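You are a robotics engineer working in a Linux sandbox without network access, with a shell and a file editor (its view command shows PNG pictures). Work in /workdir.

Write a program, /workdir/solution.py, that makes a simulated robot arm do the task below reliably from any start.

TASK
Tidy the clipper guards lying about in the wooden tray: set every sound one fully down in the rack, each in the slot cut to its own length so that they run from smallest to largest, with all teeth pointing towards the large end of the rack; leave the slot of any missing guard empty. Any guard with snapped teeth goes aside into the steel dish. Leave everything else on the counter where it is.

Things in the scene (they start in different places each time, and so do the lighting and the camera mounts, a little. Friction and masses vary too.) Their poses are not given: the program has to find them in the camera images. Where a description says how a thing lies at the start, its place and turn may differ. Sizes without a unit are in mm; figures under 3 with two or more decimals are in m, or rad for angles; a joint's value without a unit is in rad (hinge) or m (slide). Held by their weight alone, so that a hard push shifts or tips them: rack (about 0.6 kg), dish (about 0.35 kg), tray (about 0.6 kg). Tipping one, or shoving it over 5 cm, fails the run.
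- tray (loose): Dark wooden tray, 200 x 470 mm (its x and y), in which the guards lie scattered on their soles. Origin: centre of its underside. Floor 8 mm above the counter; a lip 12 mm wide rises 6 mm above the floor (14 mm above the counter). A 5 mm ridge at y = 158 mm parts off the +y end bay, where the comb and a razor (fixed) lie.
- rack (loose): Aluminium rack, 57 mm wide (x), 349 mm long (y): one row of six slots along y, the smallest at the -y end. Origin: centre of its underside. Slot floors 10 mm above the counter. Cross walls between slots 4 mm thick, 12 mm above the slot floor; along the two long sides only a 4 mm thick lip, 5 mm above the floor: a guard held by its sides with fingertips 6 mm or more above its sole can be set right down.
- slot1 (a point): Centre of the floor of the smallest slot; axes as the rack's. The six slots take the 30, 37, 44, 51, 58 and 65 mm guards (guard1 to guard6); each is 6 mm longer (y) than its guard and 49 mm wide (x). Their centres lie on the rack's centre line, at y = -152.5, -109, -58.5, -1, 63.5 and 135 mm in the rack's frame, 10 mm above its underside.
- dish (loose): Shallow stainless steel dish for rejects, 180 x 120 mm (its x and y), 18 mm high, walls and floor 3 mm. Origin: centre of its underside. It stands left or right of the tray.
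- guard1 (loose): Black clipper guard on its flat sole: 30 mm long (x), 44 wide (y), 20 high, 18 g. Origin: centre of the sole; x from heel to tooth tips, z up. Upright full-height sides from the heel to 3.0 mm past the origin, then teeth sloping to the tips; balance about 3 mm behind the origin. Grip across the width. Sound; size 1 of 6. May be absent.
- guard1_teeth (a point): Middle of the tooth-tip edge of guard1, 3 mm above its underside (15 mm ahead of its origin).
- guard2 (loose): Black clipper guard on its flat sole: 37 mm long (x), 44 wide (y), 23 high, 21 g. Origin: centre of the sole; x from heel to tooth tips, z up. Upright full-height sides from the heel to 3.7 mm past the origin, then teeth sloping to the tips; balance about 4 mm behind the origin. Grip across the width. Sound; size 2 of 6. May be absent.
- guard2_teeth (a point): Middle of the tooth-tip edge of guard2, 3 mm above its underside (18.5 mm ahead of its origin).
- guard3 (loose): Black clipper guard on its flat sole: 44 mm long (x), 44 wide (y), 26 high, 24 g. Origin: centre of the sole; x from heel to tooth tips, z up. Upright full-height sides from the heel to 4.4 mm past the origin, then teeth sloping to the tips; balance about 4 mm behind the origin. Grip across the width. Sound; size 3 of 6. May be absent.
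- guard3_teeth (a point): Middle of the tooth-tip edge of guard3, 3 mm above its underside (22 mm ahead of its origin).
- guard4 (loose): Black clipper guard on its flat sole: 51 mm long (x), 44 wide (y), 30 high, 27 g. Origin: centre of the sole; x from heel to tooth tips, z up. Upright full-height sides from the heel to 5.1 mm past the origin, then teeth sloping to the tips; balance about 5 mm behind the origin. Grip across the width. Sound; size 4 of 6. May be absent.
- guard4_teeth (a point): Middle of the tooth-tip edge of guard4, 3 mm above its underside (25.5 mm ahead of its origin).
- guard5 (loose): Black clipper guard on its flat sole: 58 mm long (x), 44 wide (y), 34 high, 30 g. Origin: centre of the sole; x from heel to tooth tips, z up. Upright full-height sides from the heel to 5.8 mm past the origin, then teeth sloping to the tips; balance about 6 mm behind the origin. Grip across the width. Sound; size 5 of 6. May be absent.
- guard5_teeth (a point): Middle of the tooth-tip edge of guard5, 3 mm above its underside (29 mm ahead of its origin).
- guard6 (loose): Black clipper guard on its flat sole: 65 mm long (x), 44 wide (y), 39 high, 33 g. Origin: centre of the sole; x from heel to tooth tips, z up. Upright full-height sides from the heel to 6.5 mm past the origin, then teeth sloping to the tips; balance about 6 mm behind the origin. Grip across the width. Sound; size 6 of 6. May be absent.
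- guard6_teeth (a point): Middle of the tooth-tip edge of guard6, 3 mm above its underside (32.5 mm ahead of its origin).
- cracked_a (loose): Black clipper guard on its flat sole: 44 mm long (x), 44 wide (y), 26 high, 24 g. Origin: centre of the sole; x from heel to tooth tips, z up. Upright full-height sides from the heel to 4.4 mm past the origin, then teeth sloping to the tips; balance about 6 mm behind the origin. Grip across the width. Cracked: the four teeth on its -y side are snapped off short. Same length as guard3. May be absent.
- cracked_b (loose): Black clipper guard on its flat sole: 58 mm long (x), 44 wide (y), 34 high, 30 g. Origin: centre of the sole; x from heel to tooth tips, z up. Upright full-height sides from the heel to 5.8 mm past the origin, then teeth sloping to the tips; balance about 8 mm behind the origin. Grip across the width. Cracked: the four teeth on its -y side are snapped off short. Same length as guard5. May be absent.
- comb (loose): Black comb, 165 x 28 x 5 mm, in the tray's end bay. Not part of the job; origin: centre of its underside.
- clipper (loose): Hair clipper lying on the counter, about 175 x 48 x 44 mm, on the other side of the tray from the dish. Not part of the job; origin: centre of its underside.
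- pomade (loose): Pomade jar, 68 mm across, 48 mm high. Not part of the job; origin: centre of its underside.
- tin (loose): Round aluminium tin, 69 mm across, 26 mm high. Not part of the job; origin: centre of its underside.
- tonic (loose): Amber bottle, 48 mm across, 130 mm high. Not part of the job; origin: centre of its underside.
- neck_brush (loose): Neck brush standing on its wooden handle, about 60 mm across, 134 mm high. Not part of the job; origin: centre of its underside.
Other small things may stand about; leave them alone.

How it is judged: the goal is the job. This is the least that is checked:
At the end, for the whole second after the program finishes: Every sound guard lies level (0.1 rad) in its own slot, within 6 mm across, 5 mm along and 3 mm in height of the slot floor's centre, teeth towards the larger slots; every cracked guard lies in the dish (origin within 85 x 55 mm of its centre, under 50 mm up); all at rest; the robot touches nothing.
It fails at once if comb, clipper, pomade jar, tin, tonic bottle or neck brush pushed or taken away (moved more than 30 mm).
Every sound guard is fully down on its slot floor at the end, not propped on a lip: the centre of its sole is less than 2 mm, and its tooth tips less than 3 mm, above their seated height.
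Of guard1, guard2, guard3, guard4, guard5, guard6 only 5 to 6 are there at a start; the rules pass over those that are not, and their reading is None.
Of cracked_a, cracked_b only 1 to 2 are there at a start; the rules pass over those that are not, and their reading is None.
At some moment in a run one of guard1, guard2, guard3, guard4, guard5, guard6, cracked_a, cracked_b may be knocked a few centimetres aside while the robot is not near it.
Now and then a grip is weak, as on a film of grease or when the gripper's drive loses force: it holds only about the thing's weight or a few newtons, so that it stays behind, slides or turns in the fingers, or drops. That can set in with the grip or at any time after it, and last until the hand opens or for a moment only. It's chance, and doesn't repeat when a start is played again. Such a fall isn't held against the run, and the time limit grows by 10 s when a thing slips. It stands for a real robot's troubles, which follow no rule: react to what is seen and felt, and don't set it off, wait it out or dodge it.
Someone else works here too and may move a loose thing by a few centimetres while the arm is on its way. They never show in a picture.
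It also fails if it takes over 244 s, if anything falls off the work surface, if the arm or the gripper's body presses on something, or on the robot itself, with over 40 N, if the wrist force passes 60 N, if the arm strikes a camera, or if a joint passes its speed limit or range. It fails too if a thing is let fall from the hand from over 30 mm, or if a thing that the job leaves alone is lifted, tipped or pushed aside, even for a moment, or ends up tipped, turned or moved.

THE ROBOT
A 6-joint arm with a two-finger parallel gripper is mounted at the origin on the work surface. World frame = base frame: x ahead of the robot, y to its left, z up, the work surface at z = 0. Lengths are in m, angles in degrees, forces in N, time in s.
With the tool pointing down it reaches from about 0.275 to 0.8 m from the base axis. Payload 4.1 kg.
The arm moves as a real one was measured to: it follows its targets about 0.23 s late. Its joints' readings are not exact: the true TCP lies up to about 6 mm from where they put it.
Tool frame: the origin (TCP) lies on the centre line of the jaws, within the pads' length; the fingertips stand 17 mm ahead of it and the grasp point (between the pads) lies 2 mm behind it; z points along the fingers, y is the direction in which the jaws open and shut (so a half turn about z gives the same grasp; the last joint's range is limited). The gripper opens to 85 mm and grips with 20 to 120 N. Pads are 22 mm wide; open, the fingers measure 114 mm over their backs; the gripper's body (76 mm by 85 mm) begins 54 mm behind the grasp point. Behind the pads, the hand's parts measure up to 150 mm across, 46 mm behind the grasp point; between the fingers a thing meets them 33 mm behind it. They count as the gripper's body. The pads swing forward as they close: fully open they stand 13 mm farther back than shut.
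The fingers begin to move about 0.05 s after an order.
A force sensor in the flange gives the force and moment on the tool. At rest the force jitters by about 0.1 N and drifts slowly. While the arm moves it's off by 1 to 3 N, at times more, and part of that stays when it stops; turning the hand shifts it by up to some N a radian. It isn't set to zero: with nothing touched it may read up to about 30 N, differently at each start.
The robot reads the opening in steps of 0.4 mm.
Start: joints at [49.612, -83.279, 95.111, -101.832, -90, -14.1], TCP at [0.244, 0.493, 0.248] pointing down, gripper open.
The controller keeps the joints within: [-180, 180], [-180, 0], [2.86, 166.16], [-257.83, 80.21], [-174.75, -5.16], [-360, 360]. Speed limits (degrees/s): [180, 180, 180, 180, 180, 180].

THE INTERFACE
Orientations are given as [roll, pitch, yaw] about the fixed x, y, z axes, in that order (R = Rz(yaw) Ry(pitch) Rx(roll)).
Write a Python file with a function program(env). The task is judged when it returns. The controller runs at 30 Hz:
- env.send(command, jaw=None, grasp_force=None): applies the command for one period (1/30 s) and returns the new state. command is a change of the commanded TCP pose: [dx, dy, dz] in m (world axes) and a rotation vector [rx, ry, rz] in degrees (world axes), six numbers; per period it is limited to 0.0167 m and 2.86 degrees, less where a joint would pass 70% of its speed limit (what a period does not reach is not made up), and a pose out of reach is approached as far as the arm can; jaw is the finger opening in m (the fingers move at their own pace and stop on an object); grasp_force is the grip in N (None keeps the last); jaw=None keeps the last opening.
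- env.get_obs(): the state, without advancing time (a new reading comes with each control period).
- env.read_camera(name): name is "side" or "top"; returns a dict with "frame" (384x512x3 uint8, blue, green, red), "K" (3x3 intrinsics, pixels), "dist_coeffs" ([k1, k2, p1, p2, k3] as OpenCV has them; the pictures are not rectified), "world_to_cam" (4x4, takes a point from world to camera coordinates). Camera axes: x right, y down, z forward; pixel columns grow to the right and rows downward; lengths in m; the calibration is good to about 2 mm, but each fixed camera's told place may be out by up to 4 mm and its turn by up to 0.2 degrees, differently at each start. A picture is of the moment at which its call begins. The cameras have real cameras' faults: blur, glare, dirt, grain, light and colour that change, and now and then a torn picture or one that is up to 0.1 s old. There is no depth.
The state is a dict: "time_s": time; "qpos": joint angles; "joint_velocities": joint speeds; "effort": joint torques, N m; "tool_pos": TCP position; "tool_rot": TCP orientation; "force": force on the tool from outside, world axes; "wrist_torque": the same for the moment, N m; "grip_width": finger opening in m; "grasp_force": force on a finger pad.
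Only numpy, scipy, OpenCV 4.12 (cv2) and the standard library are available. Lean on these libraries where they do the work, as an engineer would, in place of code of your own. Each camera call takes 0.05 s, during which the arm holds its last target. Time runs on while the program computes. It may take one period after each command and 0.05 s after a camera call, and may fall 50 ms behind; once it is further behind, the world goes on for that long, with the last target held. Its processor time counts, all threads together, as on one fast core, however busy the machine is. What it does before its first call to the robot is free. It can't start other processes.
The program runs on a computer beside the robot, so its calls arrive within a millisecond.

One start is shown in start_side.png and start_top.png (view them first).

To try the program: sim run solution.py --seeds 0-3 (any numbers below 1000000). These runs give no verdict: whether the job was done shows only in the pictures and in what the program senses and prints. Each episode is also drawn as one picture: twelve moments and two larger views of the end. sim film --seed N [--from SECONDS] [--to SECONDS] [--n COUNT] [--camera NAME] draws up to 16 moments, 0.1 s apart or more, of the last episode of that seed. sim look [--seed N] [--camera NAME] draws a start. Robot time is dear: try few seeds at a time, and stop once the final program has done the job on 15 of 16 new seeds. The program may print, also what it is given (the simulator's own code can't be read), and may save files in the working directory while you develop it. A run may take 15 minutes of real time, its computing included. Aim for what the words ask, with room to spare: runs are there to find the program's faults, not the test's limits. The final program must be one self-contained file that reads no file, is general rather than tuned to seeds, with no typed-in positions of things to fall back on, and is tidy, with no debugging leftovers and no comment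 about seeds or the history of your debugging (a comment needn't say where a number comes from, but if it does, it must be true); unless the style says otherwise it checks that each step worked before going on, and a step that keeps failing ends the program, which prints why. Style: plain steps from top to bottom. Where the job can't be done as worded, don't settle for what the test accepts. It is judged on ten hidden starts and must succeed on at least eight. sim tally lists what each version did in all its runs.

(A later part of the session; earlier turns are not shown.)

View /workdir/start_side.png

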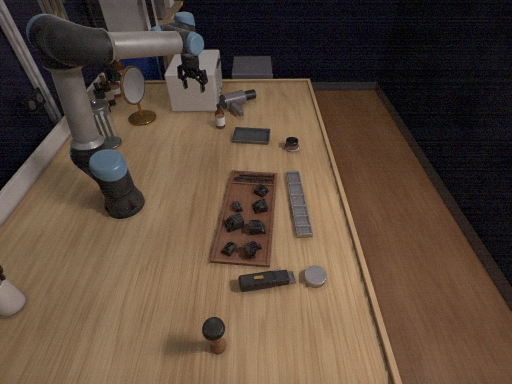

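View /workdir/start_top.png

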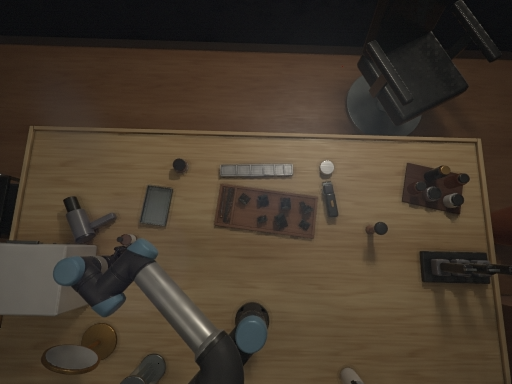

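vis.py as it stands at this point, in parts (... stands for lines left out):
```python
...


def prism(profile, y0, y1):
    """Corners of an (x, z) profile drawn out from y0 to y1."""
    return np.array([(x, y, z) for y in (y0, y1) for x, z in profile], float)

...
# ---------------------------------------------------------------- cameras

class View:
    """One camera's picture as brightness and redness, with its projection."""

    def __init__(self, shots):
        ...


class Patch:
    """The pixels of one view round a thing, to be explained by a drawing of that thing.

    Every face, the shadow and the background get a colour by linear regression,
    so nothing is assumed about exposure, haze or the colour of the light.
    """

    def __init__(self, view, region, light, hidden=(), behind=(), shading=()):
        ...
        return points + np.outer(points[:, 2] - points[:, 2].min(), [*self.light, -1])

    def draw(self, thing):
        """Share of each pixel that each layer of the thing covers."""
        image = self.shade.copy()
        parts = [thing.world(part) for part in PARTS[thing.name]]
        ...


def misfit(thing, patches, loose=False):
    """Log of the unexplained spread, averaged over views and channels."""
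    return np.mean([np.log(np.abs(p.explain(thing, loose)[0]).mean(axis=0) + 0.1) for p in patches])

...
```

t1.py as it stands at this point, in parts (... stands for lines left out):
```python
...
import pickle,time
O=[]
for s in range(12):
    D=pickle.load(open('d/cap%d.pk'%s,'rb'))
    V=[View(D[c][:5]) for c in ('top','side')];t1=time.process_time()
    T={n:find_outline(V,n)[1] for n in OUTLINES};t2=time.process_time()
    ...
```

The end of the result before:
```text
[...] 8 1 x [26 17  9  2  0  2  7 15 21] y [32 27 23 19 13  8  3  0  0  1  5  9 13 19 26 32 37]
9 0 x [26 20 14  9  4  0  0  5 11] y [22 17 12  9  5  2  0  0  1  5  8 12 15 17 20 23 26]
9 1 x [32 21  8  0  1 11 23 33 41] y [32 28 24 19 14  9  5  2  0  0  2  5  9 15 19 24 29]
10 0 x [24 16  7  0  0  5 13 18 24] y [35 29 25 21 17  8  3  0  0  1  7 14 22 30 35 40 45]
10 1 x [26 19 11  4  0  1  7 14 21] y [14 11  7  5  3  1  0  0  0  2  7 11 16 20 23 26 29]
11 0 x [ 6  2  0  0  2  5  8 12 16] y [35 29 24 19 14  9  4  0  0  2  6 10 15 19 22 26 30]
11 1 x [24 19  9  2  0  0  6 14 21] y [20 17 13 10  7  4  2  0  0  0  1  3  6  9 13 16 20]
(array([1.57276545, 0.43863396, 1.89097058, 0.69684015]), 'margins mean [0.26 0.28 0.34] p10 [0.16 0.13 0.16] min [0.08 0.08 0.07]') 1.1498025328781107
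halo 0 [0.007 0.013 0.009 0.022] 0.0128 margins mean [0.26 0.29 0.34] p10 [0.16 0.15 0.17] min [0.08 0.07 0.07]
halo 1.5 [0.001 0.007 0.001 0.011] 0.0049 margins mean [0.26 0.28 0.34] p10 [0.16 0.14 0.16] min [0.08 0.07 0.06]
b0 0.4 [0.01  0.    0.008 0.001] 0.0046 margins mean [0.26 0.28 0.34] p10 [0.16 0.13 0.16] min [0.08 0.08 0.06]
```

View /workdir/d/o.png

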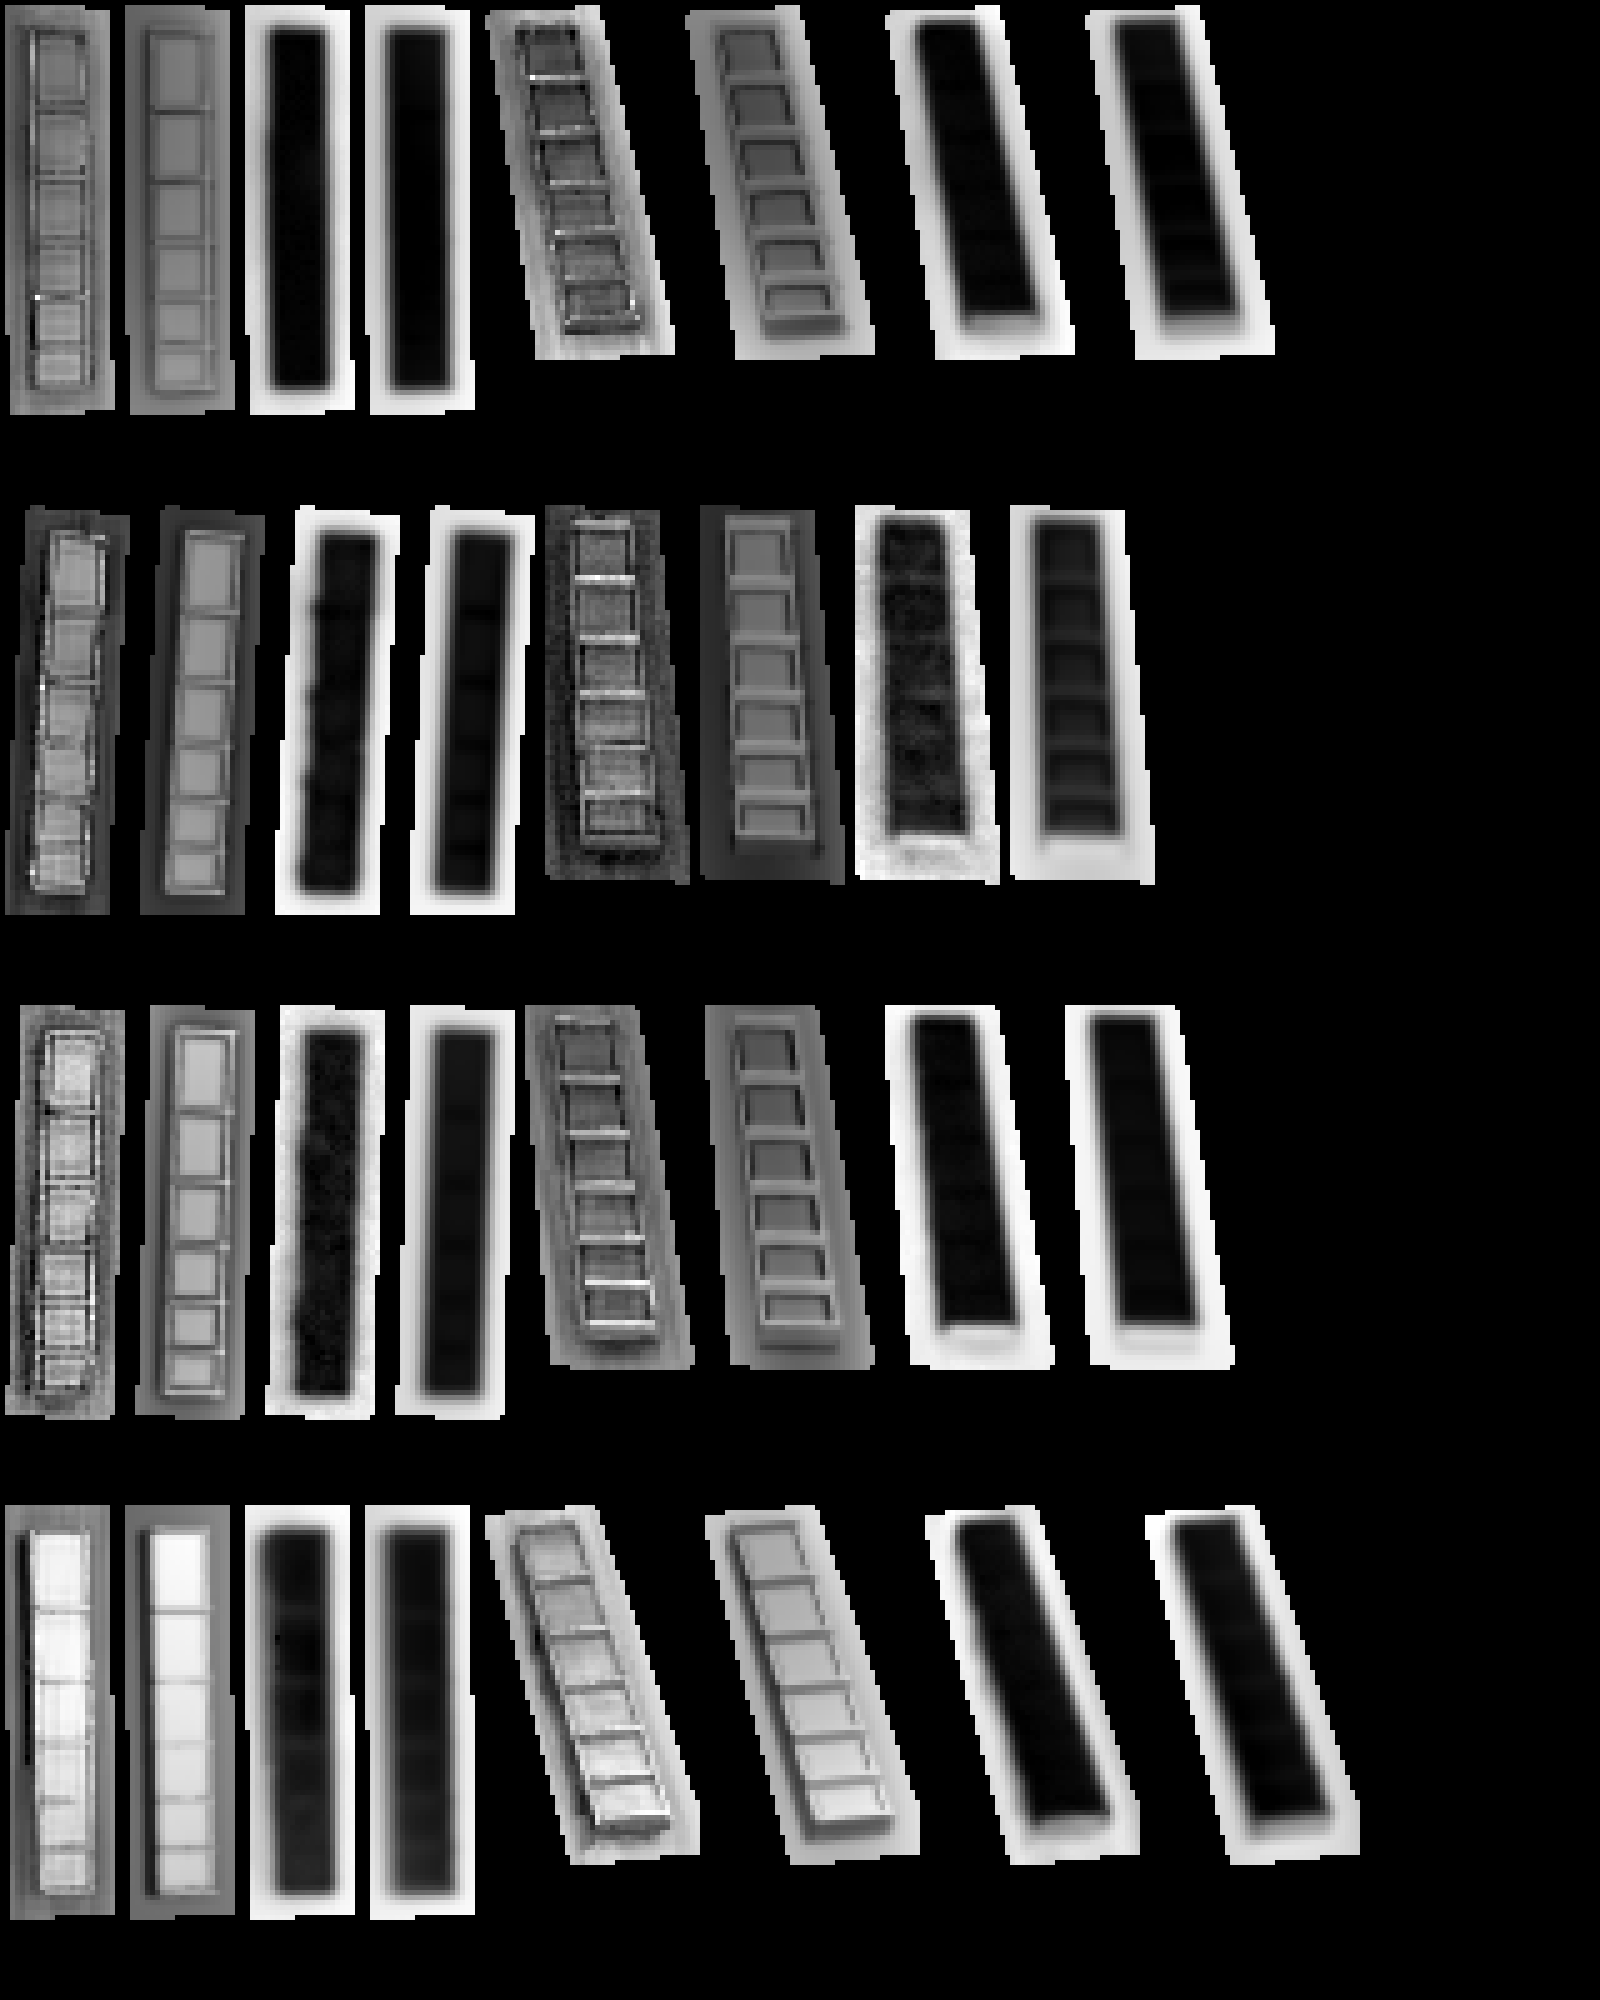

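```bash
cd /workdir; cat > solution.py <<'E'
"""Sort clipper guards from a tray into their rack, and the cracked ones into a dish.

The things are found by fitting their shapes to both cameras' pictures. The arm is tied to
the cameras by one touch and one trial move, and each guard's seat is checked by touch.
Lengths are in mm and angles in radians, except where the robot's interface is called.
"""
from collections import Counter

import cv2
import numpy as np
from scipy import ndimage
from scipy.optimize import linear_sum_assignment
from scipy.spatial.distance import cdist
from scipy.spatial.transform import Rotation

cv2.setNumThreads(1)


class Stuck(Exception):
    """A step keeps failing, so the program ends."""


class Retry(Exception):
    """A step failed; look again and have another go."""


# ---------------------------------------------------------------- the things

SIZES = {"guard1": (30, 20), "guard2": (37, 23), "guard3": (44, 26), "guard4": (51, 30),
         "guard5": (58, 34), "guard6": (65, 39), "cracked_a": (44, 26), "cracked_b": (58, 34)}
SLOT_Y = {"guard1": -152.5, "guard2": -109, "guard3": -58.5,
          "guard4": -1, "guard5": 63.5, "guard6": 135}
WIDTH = 44
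STUB = 0.38                   # share of the length that is left where the teeth are snapped
OUTLINES = {"tray": (200, 470, 14), "rack": (57, 349, 15), "dish": (180, 120, 18)}
FLOORS = {"tray": 8, "rack": 10, "dish": 3}
LIP, WALL = 5, 12             # heights above the slot floor


def turn(yaw):
    c, s = np.cos(yaw), np.sin(yaw)
    return np.array([[c, -s, 0], [s, c, 0], [0, 0, 1]])


def wrap(angle, period=2 * np.pi):
    return (angle + period / 2) % period - period / 2


def apart(a, b):
    """Level distance between two points."""
    return np.hypot(*(a[:2] - b[:2]))


class Thing:
    """A named shape at a pose."""

    def __init__(self, name, pos, rot):
        self.name, self.pos, self.rot = name, np.asarray(pos, float), rot

    @property
    def yaw(self):
        return np.arctan2(-self.rot[0, 1], self.rot[1, 1])

    def world(self, points):
        return np.asarray(points, float) @ self.rot.T + self.pos

    def local(self, points):
        return (np.asarray(points, float) - self.pos) @ self.rot

    def corners(self):
        return self.world(np.vstack(PARTS[self.name]))

    def moved(self, step):
        """Shifted by step = [x, y, turn about z], or by that and [z, turn about x, about y]."""
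        x, y, rz, z, rx, ry = np.r_[step, 0, 0, 0][:6]
        return Thing(self.name, self.pos + [x, y, z], cv2.Rodrigues(np.array([rx, ry, rz]))[0] @ self.rot)

    def gap(self, other):
        """How far the farthest corner is from where the other pose has it."""
        return np.linalg.norm(self.corners() - other.corners(), axis=1).max()

    def holds(self, point):
        return bool(np.all(np.abs(self.local(point)[:2]) < np.array(OUTLINES[self.name][:2]) / 2))


def prism(profile, y0, y1):
    """Corners of an (x, z) profile drawn out from y0 to y1."""
    return np.array([(x, y, z) for y in (y0, y1) for x, z in profile], float)


def box(x0, x1, y0, y1, z0, z1):
    return prism([(x0, z0), (x1, z0), (x1, z1), (x0, z1)], y0, y1)


def outline_box(name, margin=0):
    x, y, z = OUTLINES[name]
    return box(-x / 2 - margin, x / 2 + margin, -y / 2 - margin, y / 2 + margin, 0, z)


def column(centre, radius, z0, z1):
    angles = np.linspace(0, 2 * np.pi, 12, endpoint=False)
    ring = centre[:2] + radius * np.c_[np.cos(angles), np.sin(angles)]
    return np.vstack([np.c_[ring, np.full(12, z)] for z in (z0, z1)])


def guard_parts(name):
    """A guard as the cameras see it, which is a little smaller than it is."""
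    length, height = SIZES[name]
    heel, tip, side, top = 0.4 - length / 2, length / 2 - 1.5, WIDTH / 2 - 0.6, height - 0.7
    profile = [(heel, 0), (tip, 0), (tip, 5), (0.1 * length, top), (heel, top)]
    if name in SLOT_Y:
        return [prism(profile, -side, side)]
    return [prism(profile, 0, side), box(heel, heel + STUB * length, -side, 0, 0, top)]


def rack_parts():
    """Base, the brighter middles of the slot floors, lips and cross walls."""
    floor = FLOORS["rack"]
    walls = [y - SIZES[name][0] / 2 - 5 for name, y in SLOT_Y.items()] + [172.5]
    return ([box(-28.5, 28.5, -174.5, 174.5, 0, floor)]
            + [box(-20.5, 20.5, a + 6, b - 6, floor - 0.1, floor) for a, b in zip(walls, walls[1:])]
            + [box(x - 2, x + 2, -174.5, 174.5, floor, floor + LIP) for x in (26.5, -26.5)]
            + [box(-28.5, 28.5, y - 2, y + 2, floor, floor + WALL) for y in walls])


PARTS = {name: guard_parts(name) for name in SIZES}
PARTS.update(tray=[outline_box("tray")], dish=[outline_box("dish")], rack=rack_parts())

# A drawing is split into layers; each is of one colour.
SHADOW, TOP, END, SIDE, SLOPE, INNER_END, INNER_SIDE, RIM, LAYERS = range(1, 10)


def layer_of(name, index, normal, point):
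    if normal[2] > 0.99 and name == "rack" and index:
        return RIM if point[2] > FLOORS["rack"] else SLOPE
    if normal[2] > 0.1:
        return TOP if normal[2] > 0.99 else SLOPE
    if name == "rack" and normal @ point < normal ** 2 @ [28, 174, 0]:
        return INNER_END if abs(normal[0]) > 0.5 else INNER_SIDE
    return END if abs(normal[0]) > 0.5 else SIDE


def faces_of(name):
    """Per part: its faces' corner indices, outward normals, first corners and layers."""
    parts = []
    for index, corners in enumerate(PARTS[name]):
        n = len(corners) // 2
        rings = [list(range(n)), list(range(n, 2 * n))]
        rings += [[i, (i + 1) % n, (i + 1) % n + n, i + n] for i in range(n)]
        a, b, c = corners[[ring[:3] for ring in rings]].transpose(1, 0, 2)
        normals = np.cross(b - a, c - a)
        normals *= np.sign((normals * (a - corners.mean(axis=0))).sum(axis=1, keepdims=True))
        normals /= np.linalg.norm(normals, axis=1, keepdims=True)
        parts.append((rings, normals, a, [layer_of(name, index, *face) for face in zip(normals, a)]))
    return parts


FACES = {name: faces_of(name) for name in PARTS}


def bulk(name):
    """Middle of a guard's mass as it shows in a picture, in the guard's frame."""
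    length, height = SIZES[name]
    return np.array([-0.06 * length, 0, 0.45 * height] if name in SLOT_Y else [-0.14 * length, 4, 0.45 * height])


def resting(name, spot, rot, floor):
    """A guard turned by rot that lies on the floor with its bulk over the spot."""
    lowest = (np.vstack(PARTS[name]) @ rot[2]).min()
    return Thing(name, np.r_[spot[:2] - (rot @ bulk(name))[:2], floor - lowest], rot)


# ---------------------------------------------------------------- pictures

class View:
    """One camera's picture as brightness and redness, with its projection."""

    def __init__(self, env, name, count):
        shots = [env.read_camera(name) for _ in range(count)]
        frames = np.array([shot["frame"] for shot in shots], np.float32)
        gain = frames[:, ::4, ::4].mean(axis=(1, 2), keepdims=True)
        frames *= np.median(gain, axis=0) / gain
        # Leaving out each pixel's extremes gets rid of a torn or flashed frame.
        image = (frames.sum(axis=0) - frames.min(axis=0) - frames.max(axis=0)) / (count - 2)
        blue, green, red = cv2.split(image)
        self.channels = np.dstack([0.114 * blue + 0.587 * green + 0.299 * red, red - blue])
        self.K, self.dist = shots[0]["K"], shots[0]["dist_coeffs"]
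        self.rot = shots[0]["world_to_cam"][:3, :3]
        self.shift = shots[0]["world_to_cam"][:3, 3] * 1000
        self.centre = -self.rot.T @ self.shift
        self.fix = np.zeros((3, 3))       # affine correction of the told calibration

    def project(self, points):
        points = np.asarray(points, float)
        points = points + points[..., :2] @ self.fix[:2] + self.fix[2]
        pixels = cv2.projectPoints(points.reshape(-1, 3), self.rot, self.shift, self.K, self.dist)[0]
        return pixels.reshape(*points.shape[:-1], 2)

    def sample(self, image, points):
        return cv2.remap(image, self.project(points).astype(np.float32), None,
                         cv2.INTER_LINEAR, borderMode=cv2.BORDER_REPLICATE)


def ground_grid(xs, ys, z):
    return np.dstack(np.meshgrid(xs, ys, [z], indexing="ij")).astype(float)


def find_outline(views, name, near=None):
    """Coarse pose of the tray (dark), or of the rack or dish (grey), on the pale counter."""
    size_x, size_y, height = OUTLINES[name]
    cell = 8
    if near is None:
        grid = ground_grid(np.arange(280, 860, cell), np.arange(-640, 640, cell), height)
        yaws = np.radians(np.arange(-28, 29, 4))
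    else:
        reach = np.abs(near.rot[:2, :2]) @ [size_x / 2, size_y / 2] + 110
        grid = ground_grid(*(np.arange(c - r, c + r, cell) for c, r in zip(near.pos, reach)), height)
        yaws = near.yaw + np.radians(np.arange(-12, 13, 4))
    maps = []
    for view in views:
        bright, redness = cv2.split(cv2.GaussianBlur(view.channels, (0, 0), 0.8))
        maps.append(view.sample(np.log(bright + 10) if name == "tray" else redness / (bright + 30), grid))
    best, found = 0.35, None
    for yaw in yaws:
        rot = turn(yaw)[:2, :2]
        i, j = (np.abs(rot) @ [size_x / 2 + 16, size_y / 2 + 16] / cell).astype(int)
        outside = (np.abs(np.dstack(np.mgrid[-i:i + 1, -j:j + 1]) * cell @ rot) - [size_x / 2, size_y / 2]).max(axis=2)
        template = np.clip(outside / cell, -1, 1).astype(np.float32)
        band = ((outside < 16) & (outside > -24)).astype(np.float32)
        score = np.mean([cv2.matchTemplate(m, template, cv2.TM_CCOEFF_NORMED, mask=band) for m in maps], axis=0)
        _, top, _, (col, row) = cv2.minMaxLoc(np.nan_to_num(score, posinf=0))
        if top > best:
            best, found = top, Thing(name, grid[row + i, col + j] * [1, 1, 0], turn(yaw))
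    if found is None:
        raise Stuck(f"cannot see the {name}")
    return found


FINE = 6                      # drawing resolution, per pixel
BLURS = (0.55, 1.15)          # of brightness and of redness, in pixels


def cast_shadow(points, light):
    return points + np.outer(points[:, 2] - points[:, 2].min(), [*light, -1])


class Patch:
    """The pixels of one view round a thing, to be explained by a drawing of that thing.

    Each face, the shadow and the background get their colour by linear regression,
    so nothing is assumed about exposure, haze or the colour of the light.
    """

    def __init__(self, view, region, light, hidden, behind, shading):
        self.view, self.light = view, light
        uv = view.project(region)
        limit = np.array(view.channels.shape[1::-1])
        self.origin = np.clip(np.floor(uv.min(axis=0)), 0, limit - 8).astype(int)
        end = np.clip(np.ceil(uv.max(axis=0)) + 1, self.origin + 8, limit).astype(int)
        w, h = self.size = tuple(end - self.origin)
        self.bins = np.arange(w * h).reshape(h, w).repeat(FINE, 0).repeat(FINE, 1) * LAYERS
        blocked = cv2.dilate(self.cover(hidden), np.ones((3, 3), np.uint8))
        self.used = np.flatnonzero((self.cover([region]) > 0.5) & (blocked < 0.4))
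        self.data = view.channels[self.origin[1]:end[1], self.origin[0]:end[0]].reshape(-1, 2)[self.used]
        v, u = np.mgrid[-1:1:h * 1j, -1:1:w * 1j]
        self.smooth = np.dstack([np.ones((h, w)), u, v, u * u, u * v, v * v]).reshape(-1, 6)[self.used]
        back = np.dstack([self.cover([solid]) for solid in behind])
        self.back = [self.soften(back, blur) for blur in BLURS]
        self.shade = self.canvas([cast_shadow(solid, light) for solid in shading])

    def pixels(self, points):
        return np.round(((self.view.project(points) - self.origin + 0.5) * FINE - 0.5) * 16).astype(np.int32)

    def canvas(self, solids):
        image = np.zeros((self.size[1] * FINE, self.size[0] * FINE), np.uint8)
        for points in solids:
            cv2.fillConvexPoly(image, cv2.convexHull(self.pixels(points)), 1, shift=4)
        return image

    def cover(self, solids):
        return cv2.resize(self.canvas(solids).astype(np.float32), self.size, interpolation=cv2.INTER_AREA)

    def soften(self, layers, blur):
        return cv2.GaussianBlur(layers, (0, 0), blur).reshape(-1, layers.shape[2])[self.used]

    def draw(self, thing):
        """Share of each pixel that each layer of the thing covers."""
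        image = self.shade.copy()
        parts = [thing.world(part) for part in PARTS[thing.name]]
        eye = thing.local(self.view.centre)
        for part in parts:
            cv2.fillConvexPoly(image, cv2.convexHull(self.pixels(cast_shadow(part, self.light))), SHADOW, shift=4)
        far_to_near = list(zip(parts, FACES[thing.name]))
        if thing.name != "rack" and eye[1] > 0:
            far_to_near.reverse()
        for part, (rings, normals, anchors, layers) in far_to_near:
            corners = self.pixels(part)
            for i in np.flatnonzero(((eye - anchors) * normals).sum(axis=1) > 0):
                cv2.fillConvexPoly(image, corners[rings[i]], layers[i], shift=4)
        w, h = self.size
        counts = np.bincount((self.bins + image).ravel(), minlength=w * h * LAYERS)
        return counts.reshape(h, w, LAYERS).astype(np.float32) / FINE ** 2

    def residuals(self, thing, loose=False):
        """What the drawing leaves unexplained. With loose, its outline may shift by about a pixel."""
        drawing = self.draw(thing)
        outline = drawing[..., TOP:].sum(axis=2)
        halo = 4 * (cv2.GaussianBlur(outline, (0, 0), 1.0) - outline)
        drawing = np.dstack([drawing, halo, *(np.gradient(outline) if loose else ())])
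        residuals = []
        for data, back, blur in zip(self.data.T, self.back, BLURS):
            layers = self.soften(drawing, blur)
            body = layers[:, TOP:LAYERS].sum(axis=1, keepdims=True)
            groups = [(body, 1e-3), (self.smooth[:, :1], 1e-3), (self.smooth[:, 1:], 0.3),
                      (back * (1 - body), 0.3), (layers[:, SHADOW:TOP], 1), (layers[:, LAYERS:], 1),
                      (layers[:, TOP:LAYERS], 2 if thing.name in SIZES else 0.3), (body * self.smooth[:, 1:3], 1)]
            basis = np.hstack([columns for columns, _ in groups])
            ridge = np.diag([weight for columns, weight in groups for _ in range(columns.shape[1])])
            residuals.append(data - basis @ np.linalg.solve(basis.T @ basis + ridge, basis.T @ data))
        return np.array(residuals)


def spread(residuals):
    return np.abs(residuals).sum(axis=1, keepdims=True) / max(residuals.shape[1], 1) + 0.1


def misfit(thing, patches, loose=False):
    """Log of the unexplained spread, averaged over views and channels."""
    return np.mean([np.log(spread(patch.residuals(thing, loose))) for patch in patches])


def evidence(thing, patches):
    """How much better the pictures are explained with the thing than without it."""
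    return misfit(thing.moved([300, 0, 0]), patches) - misfit(thing, patches)


def fit(thing, patches, rounds=6, freedom=3):
    """Gauss-Newton fit of the pose, with outliers such as glints weighted down."""
    radius = np.abs(PARTS[thing.name][0]).max()
    probes = np.diag([1, 1, 1 / radius, 1, 1 / radius, 1 / radius])[:freedom, :freedom]
    for _ in range(rounds):
        here = [patch.residuals(thing) for patch in patches]
        weights = np.hstack([1 / np.hypot(2 * spread(r), r) for r in here]).ravel()
        here = np.hstack(here).ravel() * weights
        slopes = np.array([np.hstack([patch.residuals(thing.moved(probe)) for patch in patches]).ravel()
                           for probe in probes]) * weights - here
        step = np.linalg.solve(slopes @ slopes.T + 0.02 * np.eye(freedom), -slopes @ here)
        thing = thing.moved(np.clip(1.4 * step, -5, 5) @ probes)
        if np.abs(step).max() < 0.15:
            break
    return thing


def best_fits(guesses, patches, keep):
    """Fit the most promising guesses; returns (misfit, thing) pairs, the best first."""
    guesses = sorted(guesses, key=lambda guess: misfit(guess, patches, loose=True))[:keep]
    fits = [fit(guess, patches, rounds=4) for guess in guesses]
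    return sorted(((misfit(thing, patches), thing) for thing in fits), key=lambda pair: pair[0])


def headings(count, first=0):
    return [turn(first + 2 * np.pi * i / count) for i in range(count)]


# ---------------------------------------------------------------- the scene

SEEN = 0.25                   # least evidence for a guard


class Scene:
    """Where everything is, in the top camera's coordinates."""

    def __init__(self, env):
        self.env = env
        self.views = [View(env, name, 6) for name in ("top", "side")]
        self.light = np.zeros(2)          # a shadow's offset per unit of height
        self.guards = {}
        self.holders = {name: find_outline(self.views, name) for name in OUTLINES}
        top, side = self.patches(self.tray)
        self.holders["tray"] = fit(self.tray, [top])
        self.views[1].fix[2] = fit(self.tray, [side]).pos - self.tray.pos

        self.add_guards()
        self.find_light()
        self.align_cameras()
        self.add_guards()
        self.identify_guards()
        self.find_light()
        self.align_cameras()
        for name, guard in self.guards.items():
            self.guards[name] = fit(guard, self.patches(guard))

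        patches = self.patches(self.rack)
        self.holders["rack"] = best_fits([self.rack, self.rack.moved([0, 0, np.pi])], patches, 2)[0][1]
        for name in ("rack", "dish"):
            self.holders[name] = fit(self.holders[name], self.patches(self.holders[name]))

    @property
    def tray(self):
        return self.holders["tray"]

    @property
    def rack(self):
        return self.holders["rack"]

    @property
    def dish(self):
        return self.holders["dish"]

    def end_bay(self):
        return self.tray.world(box(-90, 90, 166, 225, 8, 14))

    def floor_at(self, point):
        return max([FLOORS[name] for name, holder in self.holders.items() if holder.holds(point)], default=0)

    def patches(self, thing, hidden=(), views=None):
        others = [guard.corners() for guard in self.guards.values() if guard is not thing]
        behind = [h.world(outline_box(h.name)) for h in self.holders.values() if h.name != thing.name]
        if thing.name in SIZES:
            floor = self.floor_at(thing.pos)
            region = column(thing.world(bulk(thing.name)), 52, floor, floor + 34)
            hidden = [*hidden, self.end_bay()]
        else:
            region = thing.world(outline_box(thing.name, 23))
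            hidden = [*hidden, thing.world(box(-70, 70, -205, 215, 8, 20)) if thing.name == "tray" else behind[0]]
        return [Patch(view, region, self.light, hidden + others, behind, others) for view in views or self.views]

    def dark_spots(self, grid, known):
        """Points of a 3 mm grid that look darker and greyer than their surroundings, best first."""
        score = 0
        for view in self.views:
            soft = cv2.GaussianBlur(view.channels, (0, 0), 1.0).sum(axis=2)
            depth = cv2.morphologyEx(soft, cv2.MORPH_BLACKHAT, cv2.getStructuringElement(cv2.MORPH_ELLIPSE, (23, 23)))
            depth /= np.percentile(view.sample(soft, self.tray.world(ground_grid([-60, 0, 60], np.arange(-200, 150, 20), 8))), 75)
            for solid in [self.end_bay()] + [guard.corners() for guard in known]:
                cv2.fillConvexPoly(depth, cv2.convexHull(np.round(view.project(solid)).astype(np.int32)), 0)
            score = score + np.sqrt(np.clip(view.sample(depth, grid), 0, 0.6)) / 2
        score = ndimage.gaussian_filter(score ** 2, 3.5, mode="constant")
        peaks = (score == ndimage.maximum_filter(score, 19)) & (score > 0.15)
        spots = grid[peaks][np.argsort(-score[peaks])]
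        return [spot for spot in spots if all(apart(spot, g.world(bulk(g.name))) > 32 for g in known)]

    def add_guards(self):
        """Fit a guard, as yet of no sure kind, to each unexplained dark spot in the tray."""
        grid = self.tray.world(ground_grid(np.arange(-90, 91, 3), np.arange(-225, 160, 3), 22))
        spots = {len(self.guards) + i: spot for i, spot in enumerate(self.dark_spots(grid, self.guards.values())[:10])}
        self.guards.update({key: resting("guard2", spot, turn(0), FLOORS["tray"]) for key, spot in spots.items()})
        for key, spot in spots.items():
            patches = self.patches(self.guards[key])
            guesses = [resting(name, spot, rot, FLOORS["tray"]) for rot in headings(12)
                       for name in ("guard1", "guard3", "guard5", "cracked_a", "cracked_b")]
            self.guards[key] = best_fits(guesses, patches, 3)[0][1]
        self.guards = dict(enumerate(g for g in self.guards.values() if evidence(g, self.patches(g)) > SEEN))
        if not self.guards:
            raise Stuck("cannot see any guard in the tray")

    def identify_guards(self):
        """Try every kind on every guard, then share the kinds out so that none is used twice."""
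        names, table = list(SIZES), []
        gains = np.full((len(self.guards), len(names)), -9.0)
        for i, guard in enumerate(self.guards.values()):
            patches = self.patches(guard)
            spot = guard.world(bulk(guard.name))
            guesses = [resting(name, spot, rot, FLOORS["tray"]) for name in names for rot in headings(12, guard.yaw)]
            table.append({thing.name: thing for _, thing in reversed(best_fits(guesses, patches, 9))})
            for name, thing in table[i].items():
                gains[i, names.index(name)] = evidence(thing, patches)
        pairs = zip(*linear_sum_assignment(gains, maximize=True))
        self.guards = {names[j]: table[i][names[j]] for i, j in pairs if names[j] in table[i]}

    def find_light(self):
        patches = {key: self.patches(guard) for key, guard in self.guards.items()}

        def cost(light):
            for patch in sum(patches.values(), []):
                patch.light, patch.shade = light, patch.canvas([])
            return sum(misfit(guard, patches[key]) for key, guard in self.guards.items())

        for radius in (0.25, 0.12) if self.light.any() else (0.6, 0.25):
            self.light = min([self.light] + [self.light + radius * rot[:2, 0] for rot in headings(8)], key=cost)

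    def align_cameras(self):
        """Correct the side camera so that it sees the guards where the top camera does."""
        seen = np.array([[fit(g, [patch], rounds=3).pos for patch in self.patches(g)] for g in self.guards.values()])
        middle, gaps = seen[:, 0, :2].mean(axis=0), seen[:, 1] - seen[:, 0]
        basis = np.c_[seen[:, 0, :2] - middle, np.ones(len(seen))]
        weighted = basis.T
        for _ in range(4):
            fix = np.linalg.solve(weighted @ basis + np.diag([200, 150, 0]) ** 2, weighted @ gaps)
            weighted = basis.T / (1 + ((gaps - basis @ fix) ** 2).sum(axis=1) / 4)
        fix[2] -= middle @ fix[:2]
        self.views[1].fix += fix

    def fresh_view(self, index, count):
        view = View(self.env, ("top", "side")[index], count)
        view.fix = self.views[index].fix
        return view

    def update(self):
        """Take new pictures and follow whatever has moved. Returns the guards that have."""
        self.views = [self.fresh_view(index, 4) for index in (0, 1)]
        for name in OUTLINES:
            self.follow_holder(name)
        moved = []
        for name, guard in self.guards.items():
            patches = self.patches(guard)
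            now = fit(guard, patches, rounds=3)
            in_tray = self.tray.holds(guard.pos)
            print("  track", name, round(now.gap(guard), 1), round(evidence(now, patches), 2)) #DEV
            if now.gap(guard) > (4 if in_tray else 10) or evidence(now, patches) < SEEN:
                moved.append(name)
            elif in_tray:
                self.guards[name] = now
        for name in moved:
            self.search_guard(name)
        return moved

    def follow_holder(self, name):
        old = self.holders[name]
        now = find_outline(self.views, name, near=old)
        coarse = now.gap(old) #DEV
        if now.gap(old) < 12:
            now = old
        now = fit(now, self.patches(now))
        print("  holder", name, round(coarse, 1), round(now.gap(old), 1), (now.pos - old.pos).round(1)) #DEV
        if now.gap(old) > 6:
            print(f"the {name} has moved")
            self.holders[name] = now
            for key, guard in self.guards.items():
                if old.holds(guard.pos):
                    self.guards[key] = Thing(key, now.world(old.local(guard.pos)), now.rot @ old.rot.T @ guard.rot)

    def search_guard(self, name):
        """Find a guard again round the place where it was last known to be."""
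        last = self.guards.pop(name)
        steps = np.arange(-105, 106, 3)
        spots = self.dark_spots(ground_grid(last.pos[0] + steps, last.pos[1] + steps, 20), self.guards.values())
        found = []
        for spot in spots[:3]:
            guesses = [resting(name, spot, rot, self.floor_at(spot)) for rot in headings(16)]
            patches = self.patches(guesses[0])
            thing = fit(best_fits(guesses, patches, 4)[0][1], patches)
            found.append((evidence(thing, patches), thing))
        print("  search", name, [(round(e, 2), t.pos.round(), round(np.degrees(t.yaw))) for e, t in found]) #DEV
        gain, self.guards[name] = max(found, key=lambda pair: pair[0], default=(0, last))
        if gain < SEEN:
            raise Stuck(f"cannot find {name} again")

    def still_there(self, thing, hand):
        """A last look from the side, with the hand above the thing."""
        patches = self.patches(thing, [hand], [self.fresh_view(1, 3)])
        now = fit(thing, patches, rounds=3)
        print("  still", thing.name, round(now.gap(thing), 1), round(evidence(now, patches), 2)) #DEV
        return now.gap(thing) < 7 and evidence(now, patches) > SEEN

    def footprints(self, without):
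        """Points that cover the ground taken by the other guards."""
        points = [np.full((1, 2), 1e4)]
        for name, guard in self.guards.items():
            if name != without:
                corners = guard.corners()[:, :2]
                points += [(corners * s + corners[:, None] * (1 - s)).reshape(-1, 2) for s in (0.25, 0.5, 1)]
        return np.vstack(points)

    def free_spot(self, name):
        """The place in the tray that is farthest from its lips and from the other guards."""
        local = ground_grid(np.arange(-48, 49, 4), np.arange(-180, 116, 4), FLOORS["tray"]).reshape(-1, 3)
        spots = self.tray.world(local)
        to_lips = np.min([88 - np.abs(local[:, 0]), local[:, 1] + 223, 155 - local[:, 1]], axis=0)
        room = np.minimum(np.minimum(to_lips + 6, cdist(spots[:, :2], self.footprints(name)).min(axis=1)), 62)
        return spots[np.argmax(room - 0.01 * np.linalg.norm(spots - self.rack.pos, axis=1))]


# ---------------------------------------------------------------- the arm

RATE = 30
TRAVEL = 90                   # fingertip height that clears the guards and lets the side camera see
GRIP_FORCE = 50
TOUCH_FORCE = 4
FEELING = 10                  # jaw opening for touching things
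FLANGE = 200                  # from the fingertips up to the force sensor


class Arm:
    """Moves the fingertips, with the tool pointing down, in the scene's coordinates."""

    def __init__(self, env):
        self.env, self.state = env, env.get_obs()
        self.offset = np.array([0, 0, 17.0])      # the robot's TCP minus the fingertips in the scene
        self.target = self.state["tool_pos"] * 1000
        self.yaw = np.radians(self.state["tool_rot"][2])
        self.holding = False

    @property
    def pos(self):
        return self.state["tool_pos"] * 1000 - self.offset

    @property
    def width(self):
        return self.state["grip_width"] * 1000

    @property
    def wrench(self):
        return np.r_[self.state["force"], self.state["wrist_torque"]]

    def step(self, shift=(0, 0, 0), spin=0, **jaws):
        self.target = self.target + shift
        self.yaw += spin
        self.state = self.env.send(np.r_[np.divide(shift, 1000), 0, 0, np.degrees(spin)], **jaws)

    def wait(self, seconds):
        for _ in range(round(seconds * RATE)):
            self.step()

    def move(self, pos, yaw=None, within=0.5, speed=330):
        """Straight, smooth move that returns once the arm is within the given distance."""
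        shift = pos + self.offset - self.target
        spin = 0 if yaw is None else yaw - self.yaw
        length = np.linalg.norm(shift)
        seconds = max(np.pi / 2 * length / speed, np.pi / 2 * abs(spin) / np.radians(82), np.sqrt(length / 300))
        for share in np.diff(1 - np.cos(np.linspace(0, np.pi, int(seconds * RATE) + 3))) / 2:
            self.step(share * shift, share * spin)
        for _ in range(2 * RATE):
            twist = wrap(np.radians(self.state["tool_rot"][2]) - self.yaw)
            if max(np.linalg.norm(self.pos - pos), 50 * abs(twist)) < within:
                return
            self.step()
        raise Stuck(f"the arm does not get to {np.round(pos)}")

    def rise(self, z, within=8):
        self.move(np.r_[(self.target - self.offset)[:2], z], within=within)

    def jaws(self, opening, wait=True):
        self.step(jaw=opening / 1000, grasp_force=GRIP_FORCE)
        for _ in range(RATE if wait else 0):
            if abs(self.width - opening) < 1.5:
                break
            self.step()

    def lower(self, z, speed):
        """Go down to z, or until something is felt. Returns None, or the height and the wrench."""
        rest = []
        for _ in range(4):
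            self.step()
            rest.append(self.wrench)
        rest = np.mean(rest, axis=0)
        for _ in range(10 * RATE):
            if self.wrench[2] - rest[2] > TOUCH_FORCE:
                height, felt = self.pos[2], [self.wrench - rest]
                self.step([0, 0, height + self.offset[2] + 1 - self.target[2]])
                for _ in range(5):
                    felt.append(self.wrench - rest)
                    self.step()
                return height, max(felt, key=lambda wrench: wrench[2])
            if self.pos[2] < z + 0.4:
                break
            self.step([0, 0, -np.clip(self.target[2] - self.offset[2] - z, 0, speed / RATE)])
        return None

    def solid(self):
        """The space that the hand and what it holds take up."""
        return column(self.pos, 48, self.pos[2] - 8, self.pos[2] + 250)


# ---------------------------------------------------------------- the steps

GRIP_HEIGHT = 7.5             # of the fingertips above the sole
LOOKOUT = np.array([285, 0, 130])     # where the arm hides nothing from either camera


def grip_point(name):
    """Where the fingertips go, in the guard's frame: on the upright part of both sides."""
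    length = SIZES[name][0]
    return np.array([-0.14 * length if name in SLOT_Y else (STUB / 2 - 0.5) * length + 1, 0, GRIP_HEIGHT])


def finger_room(scene, name, opening):
    """Distance from the open fingers to the nearest other guard."""
    fingers = [[x, side * (opening / 2 + y), 0] for x in (-11, 0, 11) for y in (0, 14) for side in (-1, 1)]
    return cdist(scene.guards[name].world(grip_point(name) + fingers)[:, :2], scene.footprints(name)).min()


def look(arm, scene):
    """Move the arm out of the way and update the scene. Returns the guards that have moved."""
    arm.rise(max(TRAVEL, arm.pos[2]), within=25)
    arm.move(LOOKOUT, 0, within=25, speed=450)
    return scene.update()


def feel_height(arm, point, yaw, doubt):
    """Touch a surface with the fingertips; returns how much higher than the point it is."""
    arm.move(point + [0, 0, doubt], yaw, within=1)
    touch = arm.lower(point[2] - doubt, speed=10)
    print("  feel", touch and (round(touch[0] - point[2], 2), touch[1].round(2).tolist())) #DEV
    return touch[0] - point[2] if touch else -doubt


def calibrate_height(arm, scene):
    """Find the true fingertip height on the floor of the largest slot."""
    for _ in range(3):
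        point = scene.rack.world([0, SLOT_Y["guard6"], FLOORS["rack"]])
        arm.jaws(FEELING, wait=False)
        arm.move(np.r_[point[:2], TRAVEL + 40], wrap(scene.rack.yaw, np.pi), within=10, speed=450)
        if scene.still_there(scene.rack, arm.solid()):
            error = feel_height(arm, point, None, 14)
            arm.rise(TRAVEL)
            if abs(error) < 10:
                arm.offset[2] += error
                return
        look(arm, scene)
    raise Stuck("cannot feel the floor of the rack")


def pick(arm, scene, name, opening):
    """Grip a guard across its width and lift it."""
    guard = scene.guards[name]
    point = guard.world(grip_point(name))
    arm.jaws(opening, wait=False)
    arm.move(np.r_[point[:2], TRAVEL], wrap(guard.yaw, np.pi), within=6, speed=450)
    if not scene.still_there(guard, arm.solid()):
        raise Retry(f"{name} is no longer where it was")
    tallest = max(g.corners()[:, 2].max() for g in scene.guards.values() if apart(g.pos, point) < 85)
    arm.rise(tallest + 2, within=2)
    if arm.lower(point[2], speed=22):
        raise Retry(f"a finger met something on the way down to {name}")
    for _ in range(3):
        arm.jaws(0, wait=False)
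        arm.wait(0.2 + (opening - WIDTH) / 130)
        print("  grip", round(arm.width, 1), round(arm.state["grasp_force"], 1)) #DEV
        if abs(arm.width - WIDTH) > 2.5:
            break
        if arm.state["grasp_force"] > GRIP_FORCE / 2:
            arm.rise(CARRY, within=8)
            check_grip(arm, scene, name)
            return
        print(f"weak grip on {name}, gripping again")
        arm.jaws(opening)
    arm.jaws(opening)
    raise Retry(f"no good grip on {name}")


CARRY = 68


def check_grip(arm, scene, name):
    if arm.width < WIDTH - 4:
        arm.jaws(WIDTH + 10, wait=False)
        raise Retry(f"{name} slipped out of the fingers")


def carry(arm, scene, name, goal):
    """Bring the held guard over its goal pose. Returns the fingertips' place at the goal."""
    point = goal.world(grip_point(name))
    spin = wrap(goal.yaw - scene.guards[name].yaw)
    if abs(spin) > 3 and abs(arm.yaw + spin) > np.pi:
        spin -= np.sign(spin) * 2 * np.pi
    arm.move(np.r_[point[:2], CARRY], arm.yaw + spin, within=3, speed=260)
    check_grip(arm, scene, name)
    return point


def let_go(arm, scene, name, goal):
    check_grip(arm, scene, name)
    scene.guards[name] = goal
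    arm.jaws(WIDTH + 10)


def set_down(arm, scene, name, goal):
    """Set the held guard down on an open floor."""
    point = carry(arm, scene, name, goal)
    arm.rise(point[2] + 30, within=2)
    touch = arm.lower(point[2] + 5, speed=22) or arm.lower(point[2] - 3, speed=10)
    print("  down", touch and (round(touch[0] - point[2], 2), touch[1].round(2).tolist())) #DEV
    let_go(arm, scene, name, goal)
    return bool(touch) and abs(touch[0] - point[2]) < 2.5


def calibrate_position(arm, scene):
    """Turn a guard half round in the tray; where it lands shows the arm's error in the pictures."""
    for _ in range(4):
        name = max(scene.guards, key=lambda n: min(finger_room(scene, n, 70), 16) - 8 * (n not in SLOT_Y) - 0.02 * SIZES[n][0])
        before = scene.guards[name]
        goal = Thing(name, scene.free_spot(name), turn(before.yaw + np.pi))
        try:
            pick(arm, scene, name, 70)
            landed = set_down(arm, scene, name, goal)
        except Retry as trouble:
            print(trouble)
            landed = False
        look(arm, scene)
        after = scene.guards[name]
        # An error along the guard counts twice, once at each end of the turn; across it, once.
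        error = goal.rot @ (goal.local(after.pos) * [0.5, 1, 0])
        print("  calib", name, landed, error.round(1), round(np.degrees(wrap(after.yaw - goal.yaw)), 1)) #DEV
        if landed and np.linalg.norm(error) < 15 and abs(wrap(after.yaw - goal.yaw)) < 0.1:
            arm.offset -= error
            return
    raise Stuck("cannot match the arm to the pictures")


def put_in_dish(arm, scene, name):
    """Each cracked guard has its own half of the dish."""
    pick(arm, scene, name, 57)
    spot = scene.dish.world([-42 if name == "cracked_a" else 42, 0, FLOORS["dish"]])
    yaw = scene.guards[name].yaw
    set_down(arm, scene, name, Thing(name, spot, turn(yaw + wrap(scene.dish.yaw - yaw, np.pi))))


def slot_pose(scene, name):
    return Thing(name, scene.rack.world([0, SLOT_Y[name], FLOORS["rack"]]), turn(scene.rack.yaw + np.pi / 2))


def put_in_slot(arm, scene, name):
    """Seat a guard, sidestepping a lip or wall that it lands on. Returns whether it is down."""
    pick(arm, scene, name, 57)
    goal = slot_pose(scene, name)
    point = carry(arm, scene, name, goal)
    scene.still_there(scene.rack, arm.solid())
    arm.rise(point[2] + 30, within=1.5)
    nudge = np.zeros(3)
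    for _ in range(5):
        touch = arm.lower(point[2] + WALL + 2, speed=22) or arm.lower(point[2] - 2.5, speed=13)
        print("  slot", touch and (round(touch[0] - point[2], 2), touch[1].round(2).tolist())) #DEV
        check_grip(arm, scene, name)
        if not touch or touch[0] < point[2] + 2.5:
            break
        height, (fx, fy, fz, mx, my, _) = touch
        depth = (FLANGE + GRIP_HEIGHT) / 1000
        contact = np.array([-my - depth * fx, mx - depth * fy, 0]) / fz * 1000 @ goal.rot
        axis = 0 if height > point[2] + (LIP + WALL) / 2 else 1
        print("  contact", contact.round(), axis) #DEV
        nudge -= 2.8 * np.sign(contact[axis]) * goal.rot[:, axis]
        arm.rise(height + 2, within=1)
        arm.move(np.r_[(point + nudge)[:2], height + 2])
    else:
        arm.rise(CARRY)
        scene.guards[name] = goal
        set_down(arm, scene, name, Thing(name, scene.free_spot(name), turn(scene.tray.yaw)))
        return False
    probe(arm, goal, point + nudge) #DEV
    let_go(arm, scene, name, goal)
    top = point + nudge + [0, 0, SIZES[name][1] - GRIP_HEIGHT]
    arm.rise(top[2] + 10, within=4)
    arm.jaws(FEELING)
    arm.offset += 0.7 * nudge
    return abs(feel_height(arm, top - 0.7 * nudge, None, 5)) < 1.8


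def probe(*a): pass #DEV


def program(env):
    try:
        arm = Arm(env)
        scene = Scene(env)
        print("found", ", ".join(sorted(scene.guards)))
        calibrate_height(arm, scene)
        calibrate_position(arm, scene)

        done, tries = set(), Counter()
        while len(done) < len(scene.guards):
            name = max(set(scene.guards) - done, key=lambda n: (min(finger_room(scene, n, 57), 12), SIZES[n], n))
            print("-", name, round(arm.state["time_s"], 1), round(finger_room(scene, name, 57))) #DEV
            tries[name] += 1
            if tries[name] > 6:
                raise Stuck(f"cannot put {name} away")
            try:
                if name not in SLOT_Y:
                    put_in_dish(arm, scene, name)
                    done.add(name)
                elif put_in_slot(arm, scene, name):
                    done.add(name)
            except Retry as trouble:
                print(trouble)
            done -= set(look(arm, scene))
        print("all guards are put away")
    except Stuck as reason:
        print("stopped:", reason)
E
cat > rec.py <<'E'

import pickle as _pk, time as _tm, traceback as _tb
_program = program
class _Env:
    def __init__(s, env): s.env=env; s.log=[]; s.shots=[]
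    def get_obs(s): return s.env.get_obs()
    def send(s,c,**k):
        o=s.env.send(c,**k); s.log.append((np.array(c),k,o)); return o
    def read_camera(s,n):
        r=s.env.read_camera(n); s.shots.append((len(s.log),n,r)); return r
def probe(arm, goal, point):
    if not PROBE: return
    arm.move(point+[0,0,2.],within=.3); out=[]
    for ax in (0,1):
        for sg in (1,-1):
            u=goal.rot[:,ax]*sg; arm.wait(.15); w=[]
            for i in range(4): arm.step(); w.append(arm.wrench)
            w=np.mean(w,0)
            for i in range(60):
                arm.step(u*.15); d=arm.wrench-w
                if (d[4]*u[0]-d[3]*u[1])>.15: break
            out.append((arm.pos-point)@u); arm.move(point+[0,0,2.],within=.3)
    print('  PROBE along err %.1f (play %.1f) across err %.1f (play %.1f)'%((out[1]-out[0])/2,out[0]+out[1],(out[3]-out[2])/2,out[2]+out[3]))
    arm.move(point+[0,0,.3],within=.3)
def program(env):
    e=_Env(env)
    try: _program(e)
    except Exception: print(_tb.format_exc())
    print('end',round(env.get_obs()['time_s'],1))
    _pk.dump((e.log,e.shots),open('/workdir/d/run_%d.pk'%SEED,'wb'))
E
cat > dev.sh <<'E'
#!/bin/bash
# usage: dev.sh PROBE seeds...
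P=$1; shift
for s in "$@"; do (cat solution.py; echo "SEED=$s;PROBE=$P"; cat rec.py; cat extra.py 2>/dev/null) > dev_$s.py; sim run dev_$s.py --seeds $s > d/out_$s.txt 2>&1 & done; wait; rm -f dev_*.py
E
chmod +x dev.sh
cat > t5.py <<'E'
from solution import *
import pickle,time,sys
from multiprocessing import Pool
class E:
    def __init__(s,D): s.D=D;s.i=0
    def read_camera(s,n): s.i+=1;return s.D[n][s.i%5]
def run(s):
    t=time.process_time();S=Scene(E(pickle.load(open('d/cap%d.pk'%s,'rb'))));t=time.process_time()-t
    grid = S.tray.world(ground_grid(np.arange(-90, 91, 3), np.arange(-225, 160, 3), 22))
    return '%d t=%.1f spots %d left %d '%(s,t,len(S.dark_spots(grid,[])),len(S.dark_spots(grid,S.guards.values())))+' '.join('%s:%.2f/%d/%d'%(n[-1],evidence(g,S.patches(g)),np.degrees(g.yaw),finger_room(S,n,70)) for n,g in sorted(S.guards.items()))+' rack %d'%np.degrees(S.rack.yaw)
if __name__=='__main__':
    for r in Pool(4).map(run,range(12)): print(r)
E
export OMP_NUM_THREADS=1 OPENBLAS_NUM_THREADS=1; python3 t5.py
```

```text
multiprocessing.pool.RemoteTraceback: 
"""
Traceback (most recent call last):
  File "/workdir/t5.py", line 8, in run
    t=time.process_time();S=Scene(E(pickle.load(open('d/cap%d.pk'%s,'rb'))));t=time.process_time()-t
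                            ~~~~~^^^^^^^^^^^^^^^^^^^^^^^^^^^^^^^^^^^^^^^^^^^
  File "/workdir/solution.py", line 383, in __init__
    self.add_guards()
    ~~~~~~~~~~~~~~~^^
  File "/workdir/solution.py", line 453, in add_guards
    self.guards = dict(enumerate(g for g in self.guards.values() if evidence(g, self.patches(g)) > SEEN))
                  ~~~~^^^^^^^^^^^^^^^^^^^^^^^^^^^^^^^^^^^^^^^^^^^^^^^^^^^^^^^^^^^^^^^^^^^^^^^^^^^^^^^^^^^
  File "/workdir/solution.py", line 453, in <genexpr>
    self.guards = dict(enumerate(g for g in self.guards.values() if evidence(g, self.patches(g)) > SEEN))
                                                                    ~~~~~~~~^^^^^^^^^^^^^^^^^^^^
  File "/workdir/solution.py", line 334, in evidence
    return misfit(thing.moved([300, 0, 0]), patches) - misfit(thing, patches)
                  ~~~~~~~~~~~^^^^^^^^^^^^^
  File "/workdir/solution.py", line 76, in moved
    return Thing(self.name, self.pos + [x, y, z], cv2.Rodrigues(np.array([rx, ry, rz]))[0] @ self.rot)
                                                  ~~~~~~~~~~~~~^^^^^^^^^^^^^^^^^^^^^^^^
cv2.error: OpenCV(4.12.0) /io/opencv/modules/calib3d/src/calibration_base.cpp:151: error: (-210:Unsupported format or combination of formats) The matrices must have 32f or 64f data type in function 'Rodrigues'

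"""

The above exception was the direct cause of the following exception:

Traceback (most recent call last):
  File "/workdir/t5.py", line 12, in <module>
    for r in Pool(4).map(run,range(12)): print(r)
             ~~~~~~~~~~~^^^^^^^^^^^^^^^
cv2.error: OpenCV(4.12.0) /io/opencv/modules/calib3d/src/calibration_base.cpp:151: error: (-210:Unsupported format or combination of formats) The matrices must have 32f or 64f data type in function 'Rodrigues'
```

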